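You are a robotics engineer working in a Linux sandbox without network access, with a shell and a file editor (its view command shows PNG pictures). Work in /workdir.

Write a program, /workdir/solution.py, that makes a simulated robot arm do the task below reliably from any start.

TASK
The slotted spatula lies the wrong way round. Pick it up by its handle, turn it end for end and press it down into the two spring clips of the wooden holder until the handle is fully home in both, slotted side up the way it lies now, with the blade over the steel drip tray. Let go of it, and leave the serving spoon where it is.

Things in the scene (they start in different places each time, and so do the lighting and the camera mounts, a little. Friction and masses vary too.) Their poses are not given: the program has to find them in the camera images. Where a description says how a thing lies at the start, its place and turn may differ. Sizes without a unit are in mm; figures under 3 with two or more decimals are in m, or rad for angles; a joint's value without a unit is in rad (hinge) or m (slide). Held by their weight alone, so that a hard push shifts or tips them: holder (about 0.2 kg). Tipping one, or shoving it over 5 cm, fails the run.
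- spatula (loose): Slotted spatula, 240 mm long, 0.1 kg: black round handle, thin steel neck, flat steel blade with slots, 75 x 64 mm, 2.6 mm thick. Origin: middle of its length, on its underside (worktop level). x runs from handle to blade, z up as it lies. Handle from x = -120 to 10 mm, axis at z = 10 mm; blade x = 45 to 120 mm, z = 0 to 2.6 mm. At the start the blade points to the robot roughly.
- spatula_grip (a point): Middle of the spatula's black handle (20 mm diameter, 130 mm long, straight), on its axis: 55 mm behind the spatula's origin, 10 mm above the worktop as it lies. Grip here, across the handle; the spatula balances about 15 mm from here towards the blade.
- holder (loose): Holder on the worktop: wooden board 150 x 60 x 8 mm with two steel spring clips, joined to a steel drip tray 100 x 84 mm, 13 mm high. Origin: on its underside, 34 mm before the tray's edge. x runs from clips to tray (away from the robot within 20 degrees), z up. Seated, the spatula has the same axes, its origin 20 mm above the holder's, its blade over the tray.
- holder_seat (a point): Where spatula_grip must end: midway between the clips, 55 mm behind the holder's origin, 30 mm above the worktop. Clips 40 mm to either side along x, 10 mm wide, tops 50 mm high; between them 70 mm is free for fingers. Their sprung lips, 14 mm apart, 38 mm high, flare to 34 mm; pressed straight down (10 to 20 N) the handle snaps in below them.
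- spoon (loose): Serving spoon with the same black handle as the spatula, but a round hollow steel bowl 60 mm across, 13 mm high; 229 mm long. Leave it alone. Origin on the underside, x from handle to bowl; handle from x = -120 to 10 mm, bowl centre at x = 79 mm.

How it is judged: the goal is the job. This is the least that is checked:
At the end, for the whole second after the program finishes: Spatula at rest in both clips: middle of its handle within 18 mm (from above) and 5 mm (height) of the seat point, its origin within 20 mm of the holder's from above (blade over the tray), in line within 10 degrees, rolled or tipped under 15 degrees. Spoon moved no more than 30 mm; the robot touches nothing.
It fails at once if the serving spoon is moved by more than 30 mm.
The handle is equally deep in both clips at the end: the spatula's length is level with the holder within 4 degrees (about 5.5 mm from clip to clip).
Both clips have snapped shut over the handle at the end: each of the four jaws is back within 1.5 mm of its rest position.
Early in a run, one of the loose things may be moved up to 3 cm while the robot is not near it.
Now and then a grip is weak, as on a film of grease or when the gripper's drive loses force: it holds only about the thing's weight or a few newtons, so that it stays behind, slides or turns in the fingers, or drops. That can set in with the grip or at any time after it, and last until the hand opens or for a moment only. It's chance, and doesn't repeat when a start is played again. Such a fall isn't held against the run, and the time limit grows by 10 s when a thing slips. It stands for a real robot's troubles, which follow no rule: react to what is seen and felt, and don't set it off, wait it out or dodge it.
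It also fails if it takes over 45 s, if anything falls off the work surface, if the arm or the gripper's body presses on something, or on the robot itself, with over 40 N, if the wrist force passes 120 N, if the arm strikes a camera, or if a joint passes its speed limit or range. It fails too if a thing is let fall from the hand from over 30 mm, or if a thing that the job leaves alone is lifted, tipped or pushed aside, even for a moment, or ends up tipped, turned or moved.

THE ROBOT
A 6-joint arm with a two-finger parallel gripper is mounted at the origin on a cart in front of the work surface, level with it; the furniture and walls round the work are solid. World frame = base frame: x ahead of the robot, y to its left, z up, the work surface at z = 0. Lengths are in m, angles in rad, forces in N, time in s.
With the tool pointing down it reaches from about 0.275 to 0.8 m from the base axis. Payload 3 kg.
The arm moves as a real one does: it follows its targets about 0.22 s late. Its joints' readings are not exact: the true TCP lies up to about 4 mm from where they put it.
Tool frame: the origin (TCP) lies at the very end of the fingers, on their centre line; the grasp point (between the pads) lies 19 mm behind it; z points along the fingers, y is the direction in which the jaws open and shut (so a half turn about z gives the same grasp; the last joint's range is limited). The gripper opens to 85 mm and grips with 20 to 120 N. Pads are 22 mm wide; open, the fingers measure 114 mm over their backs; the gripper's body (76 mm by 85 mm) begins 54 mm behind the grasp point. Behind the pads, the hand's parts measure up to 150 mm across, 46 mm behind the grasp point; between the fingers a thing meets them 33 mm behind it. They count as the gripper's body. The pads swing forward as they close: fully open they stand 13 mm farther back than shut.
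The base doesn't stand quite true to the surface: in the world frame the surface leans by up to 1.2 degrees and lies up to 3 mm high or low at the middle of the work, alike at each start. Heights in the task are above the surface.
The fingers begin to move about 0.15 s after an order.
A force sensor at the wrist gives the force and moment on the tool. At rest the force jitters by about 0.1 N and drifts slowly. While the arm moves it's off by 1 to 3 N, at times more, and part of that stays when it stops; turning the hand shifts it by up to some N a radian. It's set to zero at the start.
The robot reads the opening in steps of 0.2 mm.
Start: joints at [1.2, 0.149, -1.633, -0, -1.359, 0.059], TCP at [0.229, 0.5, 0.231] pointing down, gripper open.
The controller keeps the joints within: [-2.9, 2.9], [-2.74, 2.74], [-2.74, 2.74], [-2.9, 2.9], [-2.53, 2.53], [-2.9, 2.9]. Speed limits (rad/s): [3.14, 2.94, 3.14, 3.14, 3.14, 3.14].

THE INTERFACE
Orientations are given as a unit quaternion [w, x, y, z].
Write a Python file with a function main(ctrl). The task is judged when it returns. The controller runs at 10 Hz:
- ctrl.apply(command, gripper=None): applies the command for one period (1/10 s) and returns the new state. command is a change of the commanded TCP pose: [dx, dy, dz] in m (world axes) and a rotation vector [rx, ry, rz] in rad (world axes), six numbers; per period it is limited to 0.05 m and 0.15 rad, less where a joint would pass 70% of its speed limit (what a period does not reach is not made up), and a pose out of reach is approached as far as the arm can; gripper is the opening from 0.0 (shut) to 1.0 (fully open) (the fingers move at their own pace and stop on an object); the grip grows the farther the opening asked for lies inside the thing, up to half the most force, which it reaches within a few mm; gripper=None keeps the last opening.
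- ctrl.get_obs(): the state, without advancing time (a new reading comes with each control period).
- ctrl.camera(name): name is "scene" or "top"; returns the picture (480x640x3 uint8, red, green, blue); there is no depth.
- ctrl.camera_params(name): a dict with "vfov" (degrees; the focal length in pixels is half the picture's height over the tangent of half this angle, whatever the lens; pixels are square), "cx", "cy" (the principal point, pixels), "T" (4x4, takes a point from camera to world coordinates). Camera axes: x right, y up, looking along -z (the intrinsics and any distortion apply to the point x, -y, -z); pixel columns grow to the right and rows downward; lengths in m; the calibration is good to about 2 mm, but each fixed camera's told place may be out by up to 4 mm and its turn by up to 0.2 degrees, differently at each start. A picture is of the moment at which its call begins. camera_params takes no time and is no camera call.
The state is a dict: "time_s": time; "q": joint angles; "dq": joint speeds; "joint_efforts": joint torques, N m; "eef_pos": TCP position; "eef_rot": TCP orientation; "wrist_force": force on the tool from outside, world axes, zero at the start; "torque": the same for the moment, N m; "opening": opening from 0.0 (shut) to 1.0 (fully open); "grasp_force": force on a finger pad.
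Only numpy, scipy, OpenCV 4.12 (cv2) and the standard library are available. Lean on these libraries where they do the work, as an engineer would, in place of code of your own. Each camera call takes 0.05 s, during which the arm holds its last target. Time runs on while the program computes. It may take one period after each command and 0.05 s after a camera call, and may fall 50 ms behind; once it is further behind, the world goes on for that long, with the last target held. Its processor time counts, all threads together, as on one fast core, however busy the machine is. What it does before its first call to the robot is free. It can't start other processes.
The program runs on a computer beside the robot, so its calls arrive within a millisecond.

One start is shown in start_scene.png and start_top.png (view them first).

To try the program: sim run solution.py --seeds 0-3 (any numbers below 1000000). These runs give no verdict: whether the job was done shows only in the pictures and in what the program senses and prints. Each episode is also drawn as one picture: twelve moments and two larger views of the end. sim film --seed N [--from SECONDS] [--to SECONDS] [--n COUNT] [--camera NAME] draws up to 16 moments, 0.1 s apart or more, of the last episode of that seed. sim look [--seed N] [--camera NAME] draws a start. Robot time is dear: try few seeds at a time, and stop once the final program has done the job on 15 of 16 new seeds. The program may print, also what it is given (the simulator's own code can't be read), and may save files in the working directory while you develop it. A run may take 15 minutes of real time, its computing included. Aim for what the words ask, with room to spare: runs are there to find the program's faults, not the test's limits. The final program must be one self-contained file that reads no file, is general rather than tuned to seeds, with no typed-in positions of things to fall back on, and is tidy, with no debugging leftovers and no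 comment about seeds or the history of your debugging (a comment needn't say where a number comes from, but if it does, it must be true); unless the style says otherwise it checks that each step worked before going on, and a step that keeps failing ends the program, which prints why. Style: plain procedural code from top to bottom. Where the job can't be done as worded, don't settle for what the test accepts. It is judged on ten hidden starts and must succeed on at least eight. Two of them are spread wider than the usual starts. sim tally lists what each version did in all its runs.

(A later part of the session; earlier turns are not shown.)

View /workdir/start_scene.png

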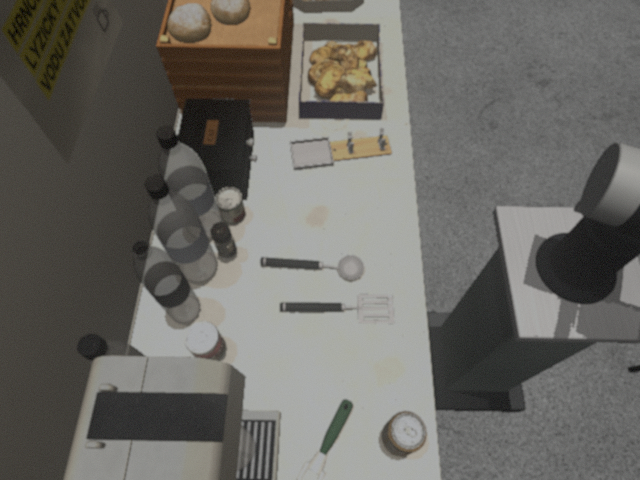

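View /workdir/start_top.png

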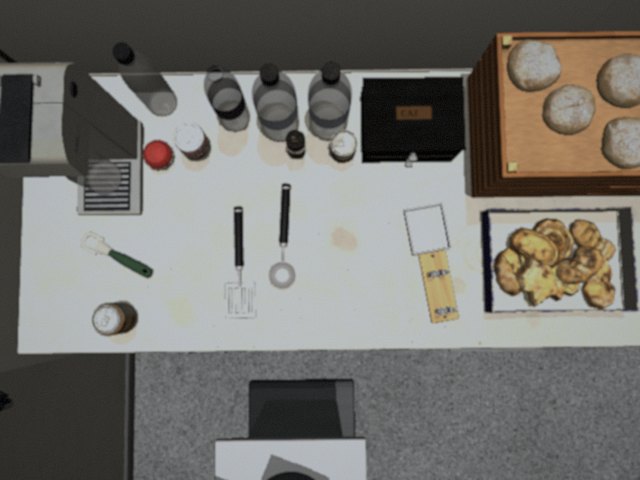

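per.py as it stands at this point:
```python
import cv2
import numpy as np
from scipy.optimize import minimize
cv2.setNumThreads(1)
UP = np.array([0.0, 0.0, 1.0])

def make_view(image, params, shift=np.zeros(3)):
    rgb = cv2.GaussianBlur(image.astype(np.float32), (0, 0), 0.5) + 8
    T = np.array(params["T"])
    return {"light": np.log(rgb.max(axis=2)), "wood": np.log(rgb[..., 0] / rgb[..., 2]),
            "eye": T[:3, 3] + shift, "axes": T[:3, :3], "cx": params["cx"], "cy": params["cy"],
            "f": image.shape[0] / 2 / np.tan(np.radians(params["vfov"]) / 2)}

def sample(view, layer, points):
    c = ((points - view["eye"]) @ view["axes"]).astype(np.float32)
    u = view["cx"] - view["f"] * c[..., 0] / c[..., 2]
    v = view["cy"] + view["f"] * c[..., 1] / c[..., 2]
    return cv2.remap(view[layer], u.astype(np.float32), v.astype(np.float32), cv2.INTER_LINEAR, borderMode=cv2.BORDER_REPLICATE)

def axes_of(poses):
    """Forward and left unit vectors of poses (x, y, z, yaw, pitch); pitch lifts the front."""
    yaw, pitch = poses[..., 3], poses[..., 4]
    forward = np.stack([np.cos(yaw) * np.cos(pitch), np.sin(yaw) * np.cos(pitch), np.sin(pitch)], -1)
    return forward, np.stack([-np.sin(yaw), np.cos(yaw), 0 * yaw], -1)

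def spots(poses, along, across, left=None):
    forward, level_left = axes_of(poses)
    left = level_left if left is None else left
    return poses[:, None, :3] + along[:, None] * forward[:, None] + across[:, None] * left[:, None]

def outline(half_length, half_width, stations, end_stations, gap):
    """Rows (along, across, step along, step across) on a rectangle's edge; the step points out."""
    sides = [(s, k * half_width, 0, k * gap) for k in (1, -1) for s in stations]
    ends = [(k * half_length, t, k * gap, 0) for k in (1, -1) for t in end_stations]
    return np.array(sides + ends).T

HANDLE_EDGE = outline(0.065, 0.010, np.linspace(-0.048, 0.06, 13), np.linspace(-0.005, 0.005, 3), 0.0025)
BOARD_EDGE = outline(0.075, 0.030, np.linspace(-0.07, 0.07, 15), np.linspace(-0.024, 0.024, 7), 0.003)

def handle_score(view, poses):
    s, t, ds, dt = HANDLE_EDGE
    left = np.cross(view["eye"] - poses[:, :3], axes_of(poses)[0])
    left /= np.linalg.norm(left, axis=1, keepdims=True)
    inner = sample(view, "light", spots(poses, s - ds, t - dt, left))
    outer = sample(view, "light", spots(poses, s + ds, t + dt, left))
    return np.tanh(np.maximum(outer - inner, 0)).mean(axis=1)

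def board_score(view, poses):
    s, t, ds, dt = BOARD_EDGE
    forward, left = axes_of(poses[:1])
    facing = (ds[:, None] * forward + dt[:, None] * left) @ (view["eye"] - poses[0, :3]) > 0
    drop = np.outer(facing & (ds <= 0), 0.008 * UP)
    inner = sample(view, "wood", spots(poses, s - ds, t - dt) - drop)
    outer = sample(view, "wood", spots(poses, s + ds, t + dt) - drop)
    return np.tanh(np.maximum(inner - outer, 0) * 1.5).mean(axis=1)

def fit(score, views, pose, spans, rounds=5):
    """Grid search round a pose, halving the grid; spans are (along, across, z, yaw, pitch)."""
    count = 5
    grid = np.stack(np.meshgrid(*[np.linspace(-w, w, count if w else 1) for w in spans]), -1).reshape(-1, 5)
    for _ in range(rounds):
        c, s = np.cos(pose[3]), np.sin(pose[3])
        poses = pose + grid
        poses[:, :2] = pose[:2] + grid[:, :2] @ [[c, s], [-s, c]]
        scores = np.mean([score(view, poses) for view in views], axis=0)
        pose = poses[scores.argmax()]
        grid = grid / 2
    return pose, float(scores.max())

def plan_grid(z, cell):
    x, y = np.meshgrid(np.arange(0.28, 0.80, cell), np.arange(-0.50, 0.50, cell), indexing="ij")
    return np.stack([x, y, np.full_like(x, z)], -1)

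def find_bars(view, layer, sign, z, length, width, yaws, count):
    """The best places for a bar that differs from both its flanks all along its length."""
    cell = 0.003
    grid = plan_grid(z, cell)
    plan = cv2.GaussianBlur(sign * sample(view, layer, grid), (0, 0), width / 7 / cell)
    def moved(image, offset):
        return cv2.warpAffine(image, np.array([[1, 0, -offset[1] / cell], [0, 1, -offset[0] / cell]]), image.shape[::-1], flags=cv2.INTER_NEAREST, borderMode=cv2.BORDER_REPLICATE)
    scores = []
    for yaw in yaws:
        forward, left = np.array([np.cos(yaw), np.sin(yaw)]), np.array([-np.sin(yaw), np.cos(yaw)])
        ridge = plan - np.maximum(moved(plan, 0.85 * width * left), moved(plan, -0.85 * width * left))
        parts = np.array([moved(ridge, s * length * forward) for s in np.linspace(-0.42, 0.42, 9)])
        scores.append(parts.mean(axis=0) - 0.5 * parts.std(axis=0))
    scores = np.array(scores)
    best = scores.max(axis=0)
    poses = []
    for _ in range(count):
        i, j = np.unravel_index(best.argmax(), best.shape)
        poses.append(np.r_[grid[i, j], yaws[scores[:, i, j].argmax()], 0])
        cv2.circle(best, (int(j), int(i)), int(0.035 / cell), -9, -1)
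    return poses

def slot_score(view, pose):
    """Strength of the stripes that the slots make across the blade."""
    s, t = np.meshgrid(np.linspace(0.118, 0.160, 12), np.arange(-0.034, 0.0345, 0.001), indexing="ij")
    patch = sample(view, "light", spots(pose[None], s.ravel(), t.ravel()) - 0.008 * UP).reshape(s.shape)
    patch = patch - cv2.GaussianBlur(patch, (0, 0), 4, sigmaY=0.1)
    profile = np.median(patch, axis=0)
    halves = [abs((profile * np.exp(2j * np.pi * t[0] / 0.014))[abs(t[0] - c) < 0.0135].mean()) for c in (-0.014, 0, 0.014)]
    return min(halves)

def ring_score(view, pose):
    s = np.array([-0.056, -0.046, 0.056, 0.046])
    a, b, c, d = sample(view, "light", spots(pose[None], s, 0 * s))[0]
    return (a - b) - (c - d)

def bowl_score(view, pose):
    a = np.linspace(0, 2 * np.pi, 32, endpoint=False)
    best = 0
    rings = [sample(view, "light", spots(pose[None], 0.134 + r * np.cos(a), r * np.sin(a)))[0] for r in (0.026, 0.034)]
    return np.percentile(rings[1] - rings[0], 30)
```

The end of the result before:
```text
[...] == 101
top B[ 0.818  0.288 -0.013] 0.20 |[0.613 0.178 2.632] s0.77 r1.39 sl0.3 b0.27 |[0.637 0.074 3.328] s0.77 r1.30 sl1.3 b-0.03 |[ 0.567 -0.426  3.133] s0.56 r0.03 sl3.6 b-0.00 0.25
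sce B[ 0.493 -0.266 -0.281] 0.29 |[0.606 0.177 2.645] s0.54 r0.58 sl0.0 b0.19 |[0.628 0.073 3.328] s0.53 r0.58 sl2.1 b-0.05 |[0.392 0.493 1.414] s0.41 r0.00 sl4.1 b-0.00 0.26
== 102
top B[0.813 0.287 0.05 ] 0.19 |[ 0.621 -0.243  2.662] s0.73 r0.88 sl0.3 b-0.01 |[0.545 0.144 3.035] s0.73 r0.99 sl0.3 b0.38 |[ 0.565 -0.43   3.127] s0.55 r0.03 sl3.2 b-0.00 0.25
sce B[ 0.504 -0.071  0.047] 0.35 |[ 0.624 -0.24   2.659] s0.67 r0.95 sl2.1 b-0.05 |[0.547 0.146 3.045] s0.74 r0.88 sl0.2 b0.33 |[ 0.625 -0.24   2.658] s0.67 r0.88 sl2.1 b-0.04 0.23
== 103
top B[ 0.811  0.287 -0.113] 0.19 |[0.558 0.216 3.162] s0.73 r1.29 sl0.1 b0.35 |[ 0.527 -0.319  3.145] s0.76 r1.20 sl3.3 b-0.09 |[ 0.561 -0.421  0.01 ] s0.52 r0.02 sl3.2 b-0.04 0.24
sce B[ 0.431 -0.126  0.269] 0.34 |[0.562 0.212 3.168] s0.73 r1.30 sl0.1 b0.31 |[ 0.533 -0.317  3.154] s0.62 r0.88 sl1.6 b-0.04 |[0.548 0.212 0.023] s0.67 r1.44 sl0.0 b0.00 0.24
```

```bash
cd /workdir; python3 - <<'E'
s=open('per.py').read()
s=s.replace('np.log(rgb[..., 0] / rgb[..., 2])','np.log(np.minimum(rgb[..., 0], rgb[..., 1]) / rgb[..., 2])')
s=s.replace("(inner - outer, 0) * 1.5)","(inner - outer, 0) * 3)")
s=s.replace("""HANDLE_EDGE = outline(0.065, 0.010, np.linspace(-0.048, 0.06, 13), np.linspace(-0.005, 0.005, 3), 0.0025)""",
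"""RING = np.array([(-0.053, t, -0.003, 0) for t in np.linspace(-0.005, 0.005, 4)]).T
HANDLE_EDGE = np.hstack([outline(0.065, 0.010, np.linspace(-0.048, 0.06, 13), np.linspace(-0.005, 0.005, 4), 0.0025), RING])""")
s=s.replace("""        cv2.circle(best, (int(j), int(i)), int(0.035 / cell), -9, -1)""","""        reach = 0.6 * length / cell * np.array([np.sin(poses[-1][3]), np.cos(poses[-1][3])])
        cv2.line(best, np.int32([j, i] - reach), np.int32([j, i] + reach), -9, int(1.5 * width / cell))""")
a=s.index("def ring_score");b=s.index("def bowl_score")
s=s[:a]+'''def ring_score(view, pose):
    s = np.array([-0.056, -0.047])
    ring, black = sample(view, "light", spots(pose[None], s, 0 * s))[0]
    return ring - black

'''+s[b:]
s+='''
def find_handles(view):
    found = []
    for bar in find_bars(view, "light", -1, 0.01, 0.13, 0.02, np.arange(-1.57, 1.57, 0.1), 7):
        fits = [fit(handle_score, [view], bar + [0, 0, 0, turn, 0], (0.014, 0.004, 0, 0.08, 0), 4) for turn in (0, np.pi)]
        pose, score = max(fits, key=lambda f: f[1])
        found.append((score, pose))
    return sorted(found, key=lambda f: -f[0])

def find_board(view):
    bars = find_bars(view, "wood", 1, 0.008, 0.15, 0.06, np.arange(-0.8, 0.81, 0.1), 3)
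    return sorted([fit(board_score, [view], b, (0.016, 0.008, 0, 0.1, 0)) for b in bars], key=lambda f: -f[1])
'''
open('per.py','w').write(s)
E
cat > t.py <<'E'
from per import *
import pickle,time
S=pickle.load(open('set.pkl','rb'))
np.set_printoptions(precision=3,suppress=True,linewidth=200)
for k,d in S.items():
    for n in('top','scene'):
        t=time.time()
        v=make_view(*d[n])
        B=find_board(v);b,sc=B[0]
        o=f'{k} {n[:3]} B{b[[0,1,3]]} {sc:.2f} {B[1][1]:.2f}'
        for sc,h in find_handles(v)[:3]:
            o+=f' |{h[[0,1,3]]} s{sc:.2f} r{ring_score(v,h):.2f} k{slot_score(v,h)*100-10*max(0,bowl_score(v,h)):.1f}'
        print(o)
print(time.time()-t)
E
python3 t.py
```

```text
0 top B[ 0.502 -0.266 -0.291] 0.47 0.17 |[0.612 0.178 2.637] s0.77 r1.34 k-2.6 |[0.636 0.074 3.332] s0.76 r1.30 k1.3 |[ 0.466 -0.426  0.   ] s0.49 r1.18 k3.2
0 sce B[ 0.495 -0.266 -0.281] 0.31 0.08 |[0.607 0.177 2.647] s0.53 r0.56 k-1.9 |[0.628 0.073 3.337] s0.52 r0.57 k2.1 |[0.661 0.397 1.567] s0.43 r-0.00 k8.9
1 top B[ 0.426 -0.122  0.266] 0.59 0.31 |[ 0.526 -0.319  3.147] s0.75 r1.17 k3.3 |[0.558 0.216 3.162] s0.73 r1.34 k-3.5 |[ 0.464 -0.421  0.005] s0.47 r0.85 k1.7
1 sce B[ 0.431 -0.126  0.275] 0.40 0.13 |[0.561 0.212 3.167] s0.74 r1.29 k-3.1 |[ 0.53  -0.318  3.142] s0.61 r1.05 k1.5 |[0.652 0.385 1.572] s0.47 r0.11 k0.8
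2 top B[ 0.477  0.223 -0.25 ] 0.58 0.28 |[ 0.562 -0.255  3.172] s0.74 r1.04 k-2.5 |[ 0.628 -0.067  2.827] s0.71 r1.09 k2.5 |[0.52  0.344 4.247] s0.45 r0.95 k0.0
2 sce B[ 0.473  0.224 -0.241] 0.55 0.12 |[ 0.624 -0.061  2.827] s0.63 r1.09 k1.6 |[ 0.558 -0.247  3.187] s0.57 r0.76 k-1.5 |[0.649 0.417 1.612] s0.47 r0.00 k10.2
3 top B[ 0.501 -0.071  0.05 ] 0.57 0.15 |[0.545 0.145 3.037] s0.73 r1.00 k-3.5 |[ 0.621 -0.242  2.662] s0.71 r0.91 k0.3 |[ 0.566 -0.43   3.122] s0.48 r-0.03 k2.9
3 sce B[ 0.503 -0.07   0.05 ] 0.41 0.15 |[0.546 0.146 3.047] s0.72 r0.88 k-3.1 |[ 0.624 -0.238  2.647] s0.66 r1.00 k2.3 |[ 0.652  0.397 -1.57 ] s0.52 r-0.01 k0.0
4 top B[ 0.551  0.227 -0.256] 0.71 0.12 |[ 0.61  -0.214  3.297] s0.73 r1.22 k-2.7 |[ 0.606 -0.05   2.942] s0.73 r1.23 k0.2 |[ 0.565 -0.427  3.122] s0.49 r-0.01 k3.0
4 sce B[ 0.551  0.226 -0.253] 0.58 0.09 |[0.651 0.398 1.582] s0.53 r-0.03 k12.1 |[ 0.607 -0.047  2.942] s0.52 r0.65 k0.8 |[ 0.665  0.398 -1.565] s0.49 r-0.01 k0.0
5 top B[ 0.499 -0.213 -0.131] 0.72 0.19 |[0.568 0.259 3.137] s0.73 r1.23 k0.1 |[ 0.578 -0.069  3.057] s0.72 r1.14 k-2.0 |[ 0.567 -0.426  3.127] s0.48 r0.02 k1.9
5 sce B[ 0.499 -0.215 -0.106] 0.50 0.17 |[0.565 0.257 3.152] s0.73 r1.08 k0.5 |[ 0.575 -0.069  3.082] s0.66 r1.20 k-0.9 |[0.649 0.397 1.592] s0.53 r0.02 k10.9
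6 top B[ 0.427 -0.334 -0.078] 0.59 0.09 |[0.687 0.151 3.077] s0.59 r0.79 k0.7 |[ 0.654 -0.028  3.277] s0.58 r0.76 k-1.6 |[ 0.466 -0.425  0.   ] s0.38 r0.82 k1.5
6 sce B[ 0.428 -0.333 -0.084] 0.36 0.13 |[0.683 0.154 3.082] s0.59 r0.85 k0.2 |[ 0.65  -0.026  3.282] s0.55 r0.83 k-1.0 |[0.648 0.401 1.577] s0.49 r-0.03 k8.0
7 top B[ 0.447 -0.208 -0.163] 0.64 0.18 |[0.618 0.215 3.117] s0.77 r1.13 k-3.3 |[0.605 0.121 3.322] s0.74 r1.10 k0.8 |[ 0.466 -0.426  0.   ] s0.57 r1.40 k2.8
7 sce B[ 0.449 -0.209 -0.156] 0.38 0.08 |[0.622 0.209 3.117] s0.60 r0.65 k-2.5 |[0.607 0.117 3.317] s0.58 r0.62 k1.5 |[0.655 0.422 1.657] s0.44 r-0.04 k6.7
8 top B[0.451 0.151 0.172] 0.73 0.20 |[ 0.606 -0.058  2.917] s0.72 r1.13 k-1.7 |[ 0.591 -0.153  2.982] s0.72 r1.16 k0.7 |[ 0.567 -0.428  3.132] s0.50 r-0.02 k2.3
8 sce B[0.456 0.151 0.169] 0.51 0.07 |[ 0.606 -0.054  2.917] s0.50 r0.66 k-0.8 |[ 0.589 -0.147  2.967] s0.48 r0.69 k0.7 |[ 0.654  0.393 -1.56 ] s0.45 r-0.09 k0.0
9 top B[ 0.452 -0.234  0.169] 0.58 0.26 |[0.623 0.163 2.977] s0.74 r1.32 k-2.5 |[ 0.623 -0.038  3.242] s0.71 r1.14 k0.3 |[ 0.753 -0.201  1.552] s0.51 r-0.07 k0.1
9 sce B[ 0.451 -0.238  0.191] 0.38 0.16 |[0.62  0.163 2.987] s0.71 r1.07 k-1.5 |[ 0.62  -0.037  3.257] s0.69 r1.22 k1.4 |[0.645 0.438 1.607] s0.49 r0.03 k6.5
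10 top B[ 0.495 -0.247 -0.213] 0.54 0.15 |[ 0.541 -0.045  3.462] s0.60 r0.68 k1.1 |[0.605 0.178 2.952] s0.58 r0.64 k-3.3 |[ 0.567 -0.428  3.127] s0.45 r-0.01 k1.0
10 sce B[ 0.493 -0.247 -0.191] 0.36 0.10 |[ 0.654  0.394 -1.56 ] s0.51 r-0.14 k0.0 |[0.606 0.176 2.957] s0.50 r0.49 k-2.5 |[0.649 0.466 1.707] s0.48 r-0.04 k8.1
11 top B[ 0.477  0.19  -0.291] 0.56 0.16 |[ 0.523 -0.035  3.007] s0.72 r1.40 k-0.1 |[ 0.651 -0.132  2.872] s0.70 r1.33 k2.0 |[ 0.753 -0.213  1.602] s0.49 r1.60 k0.0
11 sce B[ 0.478  0.187 -0.284] 0.52 0.12 |[ 0.524 -0.034  3.007] s0.66 r1.30 k-0.5 |[ 0.65  -0.13   2.882] s0.61 r1.31 k0.9 |[ 0.652  0.395 -1.575] s0.44 r-0.00 k0.0
12 top B[ 0.466 -0.103 -0.197] 0.58 0.20 |[0.589 0.239 3.302] s0.73 r1.47 k-2.4 |[ 0.648 -0.032  2.932] s0.72 r1.30 k0.6 |[ 0.466 -0.421 -0.01 ] s0.49 r1.59 k1.1
12 sce B[ 0.465 -0.105 -0.191] 0.33 0.14 |[0.584 0.238 3.302] s0.77 r1.20 k-1.9 |[ 0.648 -0.031  2.927] s0.70 r1.29 k0.9 |[ 0.648  0.475 -1.59 ] s0.46 r0.00 k4.4
13 top B[ 0.54  -0.205 -0.138] 0.54 0.14 |[0.632 0.213 3.322] s0.61 r0.74 k-2.1 |[ 0.551 -0.019  2.842] s0.61 r0.72 k0.2 |[ 0.476 -0.426  0.01 ] s0.46 r0.01 k2.4
13 sce B[ 0.541 -0.205 -0.134] 0.44 0.12 |[0.631 0.213 3.332] s0.75 r1.12 k-2.2 |[ 0.552 -0.018  2.847] s0.72 r1.25 k1.3 |[0.663 0.386 1.582] s0.50 r0.10 k12.3
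14 top B[ 0.474 -0.082  0.209] 0.58 0.20 |[ 0.577 -0.326  3.322] s0.75 r1.14 k1.5 |[0.592 0.15  3.102] s0.73 r1.24 k-3.2 |[ 0.576 -0.426  3.152] s0.49 r0.81 k1.9
14 sce B[ 0.474 -0.085  0.228] 0.34 0.10 |[0.59  0.15  3.122] s0.46 r0.43 k-1.8 |[ 0.577 -0.322  3.332] s0.42 r0.36 k1.4 |[0.65  0.398 1.602] s0.41 r-0.00 k8.0
15 top B[ 0.621  0.204 -0.275] 0.60 0.16 |[0.619 0.014 3.512] s0.58 r0.69 k-1.4 |[ 0.602 -0.106  3.097] s0.58 r0.67 k0.8 |[ 0.578 -0.425  3.147] s0.40 r1.21 k1.9
15 sce B[ 0.618  0.2   -0.272] 0.55 0.19 |[0.615 0.014 3.527] s0.63 r1.14 k-0.4 |[ 0.597 -0.103  3.112] s0.60 r1.28 k1.2 |[ 0.75  -0.243  4.662] s0.53 r-0.00 k1.4
16 top B[ 0.468 -0.24  -0.091] 0.68 0.14 |[0.554 0.066 3.397] s0.73 r1.32 k0.3 |[0.59  0.173 3.342] s0.72 r1.28 k-2.1 |[ 0.466 -0.424 -0.015] s0.50 r1.29 k0.3
16 sce B[ 0.472 -0.235 -0.109] 0.44 0.18 |[0.556 0.067 3.377] s0.66 r1.24 k1.1 |[0.594 0.171 3.322] s0.66 r1.23 k-0.6 |[0.659 0.393 1.577] s0.53 r0.01 k9.7
17 top B[ 0.551  0.154 -0.081] 0.49 0.12 |[ 0.543 -0.356  3.002] s0.60 r0.65 k1.3 |[ 0.594 -0.05   3.012] s0.59 r0.71 k-2.5 |[ 0.466 -0.426  0.   ] s0.46 r0.60 k3.5
17 sce B[ 0.549  0.151 -0.078] 0.51 0.12 |[ 0.592 -0.05   3.017] s0.68 r1.29 k-2.1 |[ 0.541 -0.352  3.002] s0.60 r1.18 k1.1 |[0.651 0.385 1.572] s0.54 r0.13 k11.1
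18 top B[ 0.56   0.086 -0.256] 0.55 0.16 |[ 0.626 -0.349  3.197] s0.73 r1.22 k1.8 |[ 0.611 -0.041  3.372] s0.73 r1.23 k-3.6 |[ 0.566 -0.427  3.117] s0.47 r0.05 k2.3
18 sce B[ 0.558  0.084 -0.244] 0.41 0.12 |[ 0.626 -0.345  3.187] s0.56 r0.85 k1.1 |[ 0.609 -0.04   3.367] s0.54 r0.61 k-2.1 |[0.649 0.437 1.597] s0.39 r0.01 k5.0
19 top B[ 0.491 -0.014 -0.266] 0.50 0.16 |[ 0.638 -0.209  3.417] s0.73 r1.26 k0.7 |[0.628 0.163 3.142] s0.58 r0.64 k-2.9 |[ 0.466 -0.425  0.005] s0.53 r1.54 k1.2
19 sce B[ 0.491 -0.014 -0.269] 0.43 0.14 |[0.629 0.163 3.132] s0.74 r1.31 k-2.9 |[ 0.635 -0.207  3.392] s0.66 r1.31 k1.8 |[0.653 0.386 1.562] s0.54 r0.14 k11.5
20 top B[0.519 0.204 0.012] 0.55 0.17 |[ 0.627 -0.047  3.152] s0.71 r1.29 k0.3 |[ 0.598 -0.147  3.552] s0.68 r1.40 k2.2 |[0.521 0.353 1.09 ] s0.44 r0.90 k0.0
20 sce B[0.519 0.199 0.019] 0.53 0.11 |[ 0.624 -0.048  3.157] s0.63 r1.18 k0.1 |[ 0.595 -0.148  3.572] s0.61 r1.21 k1.7 |[0.65  0.383 1.582] s0.52 r0.14 k12.8
21 top B[ 0.445 -0.254 -0.25 ] 0.53 0.19 |[0.608 0.021 3.132] s0.55 r0.49 k-3.0 |[0.637 0.24  2.827] s0.54 r0.52 k2.1 |[ 0.575 -0.423  3.152] s0.43 r1.43 k0.7
21 sce B[ 0.447 -0.253 -0.266] 0.38 0.15 |[0.638 0.238 2.822] s0.71 r0.97 k2.0 |[0.608 0.021 3.127] s0.64 r1.10 k-2.2 |[0.526 0.39  4.287] s0.38 r0.00 k0.0
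22 top B[ 0.515 -0.184  0.091] 0.68 0.18 |[0.692 0.132 3.372] s0.73 r1.24 k0.8 |[ 0.616 -0.034  2.757] s0.73 r1.23 k-1.8 |[ 0.466 -0.426  0.01 ] s0.46 r1.48 k2.5
22 sce B[ 0.517 -0.183  0.094] 0.38 0.09 |[0.691 0.129 3.362] s0.50 r0.73 k0.3 |[ 0.617 -0.033  2.757] s0.46 r0.61 k-1.0 |[0.658 0.379 1.562] s0.36 r0.16 k0.1
23 top B[ 0.518  0.24  -0.231] 0.57 0.16 |[0.543 0.097 3.017] s0.72 r1.40 k3.0 |[ 0.625 -0.219  3.067] s0.70 r1.30 k0.0 |[ 0.754 -0.2   -1.58 ] s0.48 r-0.21 k8.4
23 sce B[ 0.517  0.237 -0.234] 0.54 0.11 |[0.541 0.097 3.007] s0.52 r0.74 k1.5 |[ 0.652  0.396 -1.57 ] s0.50 r-0.01 k0.0 |[ 0.62  -0.217  3.042] s0.48 r0.77 k-0.5
24 top B[0.475 0.165 0.003] 0.78 0.17 |[ 0.64  -0.09   2.482] s0.74 r1.14 k0.5 |[ 0.593 -0.252  2.862] s0.73 r1.15 k-1.2 |[ 0.566 -0.425  3.122] s0.51 r-0.06 k2.7
24 sce B[0.471 0.161 0.009] 0.69 0.13 |[ 0.639 -0.091  2.487] s0.64 r1.28 k0.5 |[ 0.592 -0.251  2.867] s0.63 r1.26 k-0.8 |[ 0.75 -0.16 -1.54] s0.36 r-0.14 k3.8
25 top B[ 0.524 -0.234 -0.075] 0.46 0.12 |[0.593 0.136 3.167] s0.56 r0.69 k0.2 |[ 0.543 -0.002  3.457] s0.47 r0.45 k1.8 |[ 0.479 -0.426  0.01 ] s0.34 r0.03 k1.4
25 sce B[ 0.52  -0.232 -0.069] 0.39 0.12 |[0.591 0.135 3.157] s0.72 r1.50 k0.1 |[ 0.54  -0.002  3.457] s0.71 r1.33 k2.0 |[ 0.666  0.396 -1.58 ] s0.51 r-0.13 k0.0
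26 top B[ 0.469 -0.004  0.122] 0.58 0.14 |[0.614 0.135 3.062] s0.66 r0.88 k-3.4 |[ 0.56  -0.177  2.872] s0.62 r0.76 k0.3 |[ 0.576 -0.428  3.142] s0.43 r0.59 k1.7
26 sce B[ 0.468 -0.009  0.131] 0.45 0.15 |[0.612 0.133 3.082] s0.69 r1.06 k-2.7 |[ 0.559 -0.176  2.887] s0.63 r1.16 k1.8 |[ 0.651  0.394 -1.555] s0.53 r-0.02 k0.0
27 top B[ 0.486  0.177 -0.116] 0.53 0.16 |[0.555 0.003 3.022] s0.75 r1.35 k1.0 |[ 0.601 -0.225  2.902] s0.74 r1.34 k-2.4 |[ 0.576 -0.424  3.142] s0.45 r1.41 k0.7
27 sce B[ 0.48   0.175 -0.097] 0.53 0.12 |[0.553 0.003 3.037] s0.71 r1.30 k1.5 |[ 0.602 -0.223  2.912] s0.64 r1.12 k-1.8 |[0.648 0.387 1.577] s0.50 r0.17 k5.0
28 top B[ 0.553  0.084 -0.288] 0.61 0.22 |[0.647 0.211 3.152] s0.76 r1.29 k-2.3 |[ 0.561 -0.276  3.362] s0.74 r1.24 k1.1 |[ 0.578 -0.425  3.142] s0.43 r1.00 k0.3
28 sce B[ 0.552  0.081 -0.275] 0.41 0.07 |[0.644 0.209 3.137] s0.58 r0.74 k-1.8 |[ 0.651  0.396 -1.565] s0.51 r-0.01 k0.0 |[0.664 0.383 1.577] s0.49 r0.19 k16.2
29 top B[ 0.51   0.079 -0.144] 0.53 0.16 |[ 0.563 -0.25   3.057] s0.74 r1.35 k-2.9 |[ 0.583 -0.044  2.912] s0.73 r1.37 k0.4 |[ 0.466 -0.427 -0.015] s0.54 r1.48 k2.8
29 sce B[ 0.509  0.079 -0.141] 0.45 0.13 |[ 0.583 -0.042  2.907] s0.70 r1.43 k1.2 |[ 0.563 -0.246  3.037] s0.65 r1.33 k-1.6 |[0.65  0.389 1.577] s0.52 r0.05 k7.2
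30 top B[ 0.512 -0.331  0.062] 0.57 0.16 |[0.567 0.252 2.772] s0.62 r0.79 k1.5 |[ 0.599 -0.018  2.982] s0.58 r0.81 k-1.4 |[ 0.574 -0.422  3.157] s0.45 r1.29 k1.6
30 sce B[ 0.513 -0.33   0.044] 0.40 0.12 |[0.568 0.247 2.777] s0.68 r1.36 k1.8 |[ 0.599 -0.019  2.982] s0.60 r1.17 k0.3 |[ 0.653  0.396 -1.56 ] s0.50 r-0.04 k0.0
31 top B[ 0.455 -0.284 -0.006] 0.62 0.20 |[0.63  0.205 3.547] s0.74 r1.19 k-1.6 |[ 0.644 -0.195  2.502] s0.71 r0.92 k0.8 |[ 0.464 -0.425  0.02 ] s0.49 r1.16 k1.5
31 sce B[ 0.456 -0.281 -0.013] 0.35 0.07 |[0.629 0.201 3.537] s0.49 r0.60 k-1.1 |[ 0.646 -0.193  2.487] s0.48 r0.54 k0.7 |[0.654 0.38  1.572] s0.39 r0.13 k0.2
32 top B[ 0.495  0.187 -0.113] 0.70 0.27 |[ 0.598 -0.314  2.767] s0.74 r1.32 k0.9 |[ 0.61  -0.014  3.387] s0.74 r1.40 k-2.5 |[ 0.565 -0.425  3.117] s0.51 r-0.06 k1.3
32 sce B[ 0.496  0.184 -0.113] 0.59 0.15 |[ 0.609 -0.015  3.382] s0.68 r1.28 k-1.5 |[ 0.598 -0.311  2.757] s0.61 r1.27 k1.0 |[ 0.652  0.409 -1.545] s0.47 r-0.01 k0.0
33 top B[ 0.446 -0.3   -0.15 ] 0.65 0.25 |[0.573 0.208 3.122] s0.71 r1.20 k-2.6 |[ 0.586 -0.081  2.777] s0.70 r1.29 k2.3 |[ 0.576 -0.424  3.142] s0.42 r1.45 k1.9
33 sce B[ 0.447 -0.301 -0.144] 0.35 0.12 |[0.575 0.203 3.112] s0.47 r0.60 k-1.3 |[0.657 0.379 1.577] s0.44 r0.18 k8.4 |[ 0.588 -0.081  2.772] s0.42 r0.47 k1.6
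34 top B[0.487 0.176 0.087] 0.52 0.13 |[ 0.593 -0.027  3.147] s0.56 r0.61 k-2.3 |[ 0.573 -0.106  3.212] s0.56 r0.60 k0.6 |[ 0.566 -0.427  3.127] s0.39 r-0.04 k1.6
34 sce B[0.487 0.175 0.091] 0.47 0.07 |[ 0.593 -0.026  3.152] s0.47 r0.46 k-1.4 |[ 0.572 -0.104  3.202] s0.45 r0.46 k1.1 |[0.652 0.386 1.577] s0.41 r0.16 k7.6
35 top B[ 0.45  -0.248  0.262] 0.43 0.13 |[ 0.573 -0.095  3.037] s0.54 r0.47 k-3.1 |[0.6   0.094 3.352] s0.53 r0.50 k1.3 |[ 0.478 -0.426  0.005] s0.43 r-0.01 k2.7
35 sce B[ 0.45  -0.252  0.281] 0.34 0.15 |[0.596 0.091 3.362] s0.69 r1.25 k2.6 |[ 0.57  -0.094  3.052] s0.68 r1.27 k-2.0 |[0.651 0.381 1.582] s0.54 r0.15 k11.8
100 top B[ 0.477  0.224 -0.25 ] 0.58 0.27 |[ 0.562 -0.255  3.172] s0.74 r1.04 k-2.4 |[ 0.628 -0.067  2.822] s0.71 r1.10 k2.5 |[0.52  0.344 4.252] s0.45 r0.97 k0.0
100 sce B[ 0.473  0.224 -0.241] 0.56 0.15 |[ 0.624 -0.061  2.832] s0.63 r1.13 k1.5 |[ 0.558 -0.246  3.182] s0.56 r0.77 k-1.4 |[0.649 0.415 1.612] s0.47 r-0.02 k10.0
101 top B[ 0.502 -0.266 -0.291] 0.47 0.17 |[0.613 0.178 2.637] s0.77 r1.34 k-2.7 |[0.636 0.074 3.327] s0.76 r1.28 k1.3 |[ 0.467 -0.426  0.   ] s0.49 r1.09 k3.2
101 sce B[ 0.493 -0.266 -0.284] 0.30 0.08 |[0.606 0.177 2.647] s0.53 r0.55 k-1.9 |[0.627 0.073 3.332] s0.52 r0.57 k2.1 |[0.647 0.397 1.582] s0.42 r-0.00 k4.8
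102 top B[ 0.501 -0.071  0.053] 0.57 0.15 |[0.544 0.144 3.037] s0.73 r1.00 k-3.5 |[ 0.621 -0.243  2.662] s0.71 r0.91 k0.3 |[ 0.565 -0.43   3.127] s0.48 r-0.01 k3.2
102 sce B[ 0.504 -0.071  0.053] 0.42 0.13 |[0.546 0.146 3.047] s0.72 r0.87 k-3.0 |[ 0.624 -0.239  2.657] s0.65 r0.97 k2.2 |[0.652 0.397 1.582] s0.51 r-0.03 k11.3
103 top B[ 0.425 -0.122  0.269] 0.59 0.31 |[ 0.526 -0.319  3.142] s0.75 r1.17 k3.3 |[0.557 0.216 3.167] s0.74 r1.37 k-3.6 |[ 0.464 -0.42   0.005] s0.47 r0.82 k1.6
103 sce B[ 0.431 -0.127  0.284] 0.40 0.12 |[0.561 0.212 3.162] s0.74 r1.30 k-3.0 |[ 0.53  -0.317  3.152] s0.61 r1.06 k1.5 |[0.653 0.385 1.582] s0.47 r0.12 k1.2
0.3065941333770752
```

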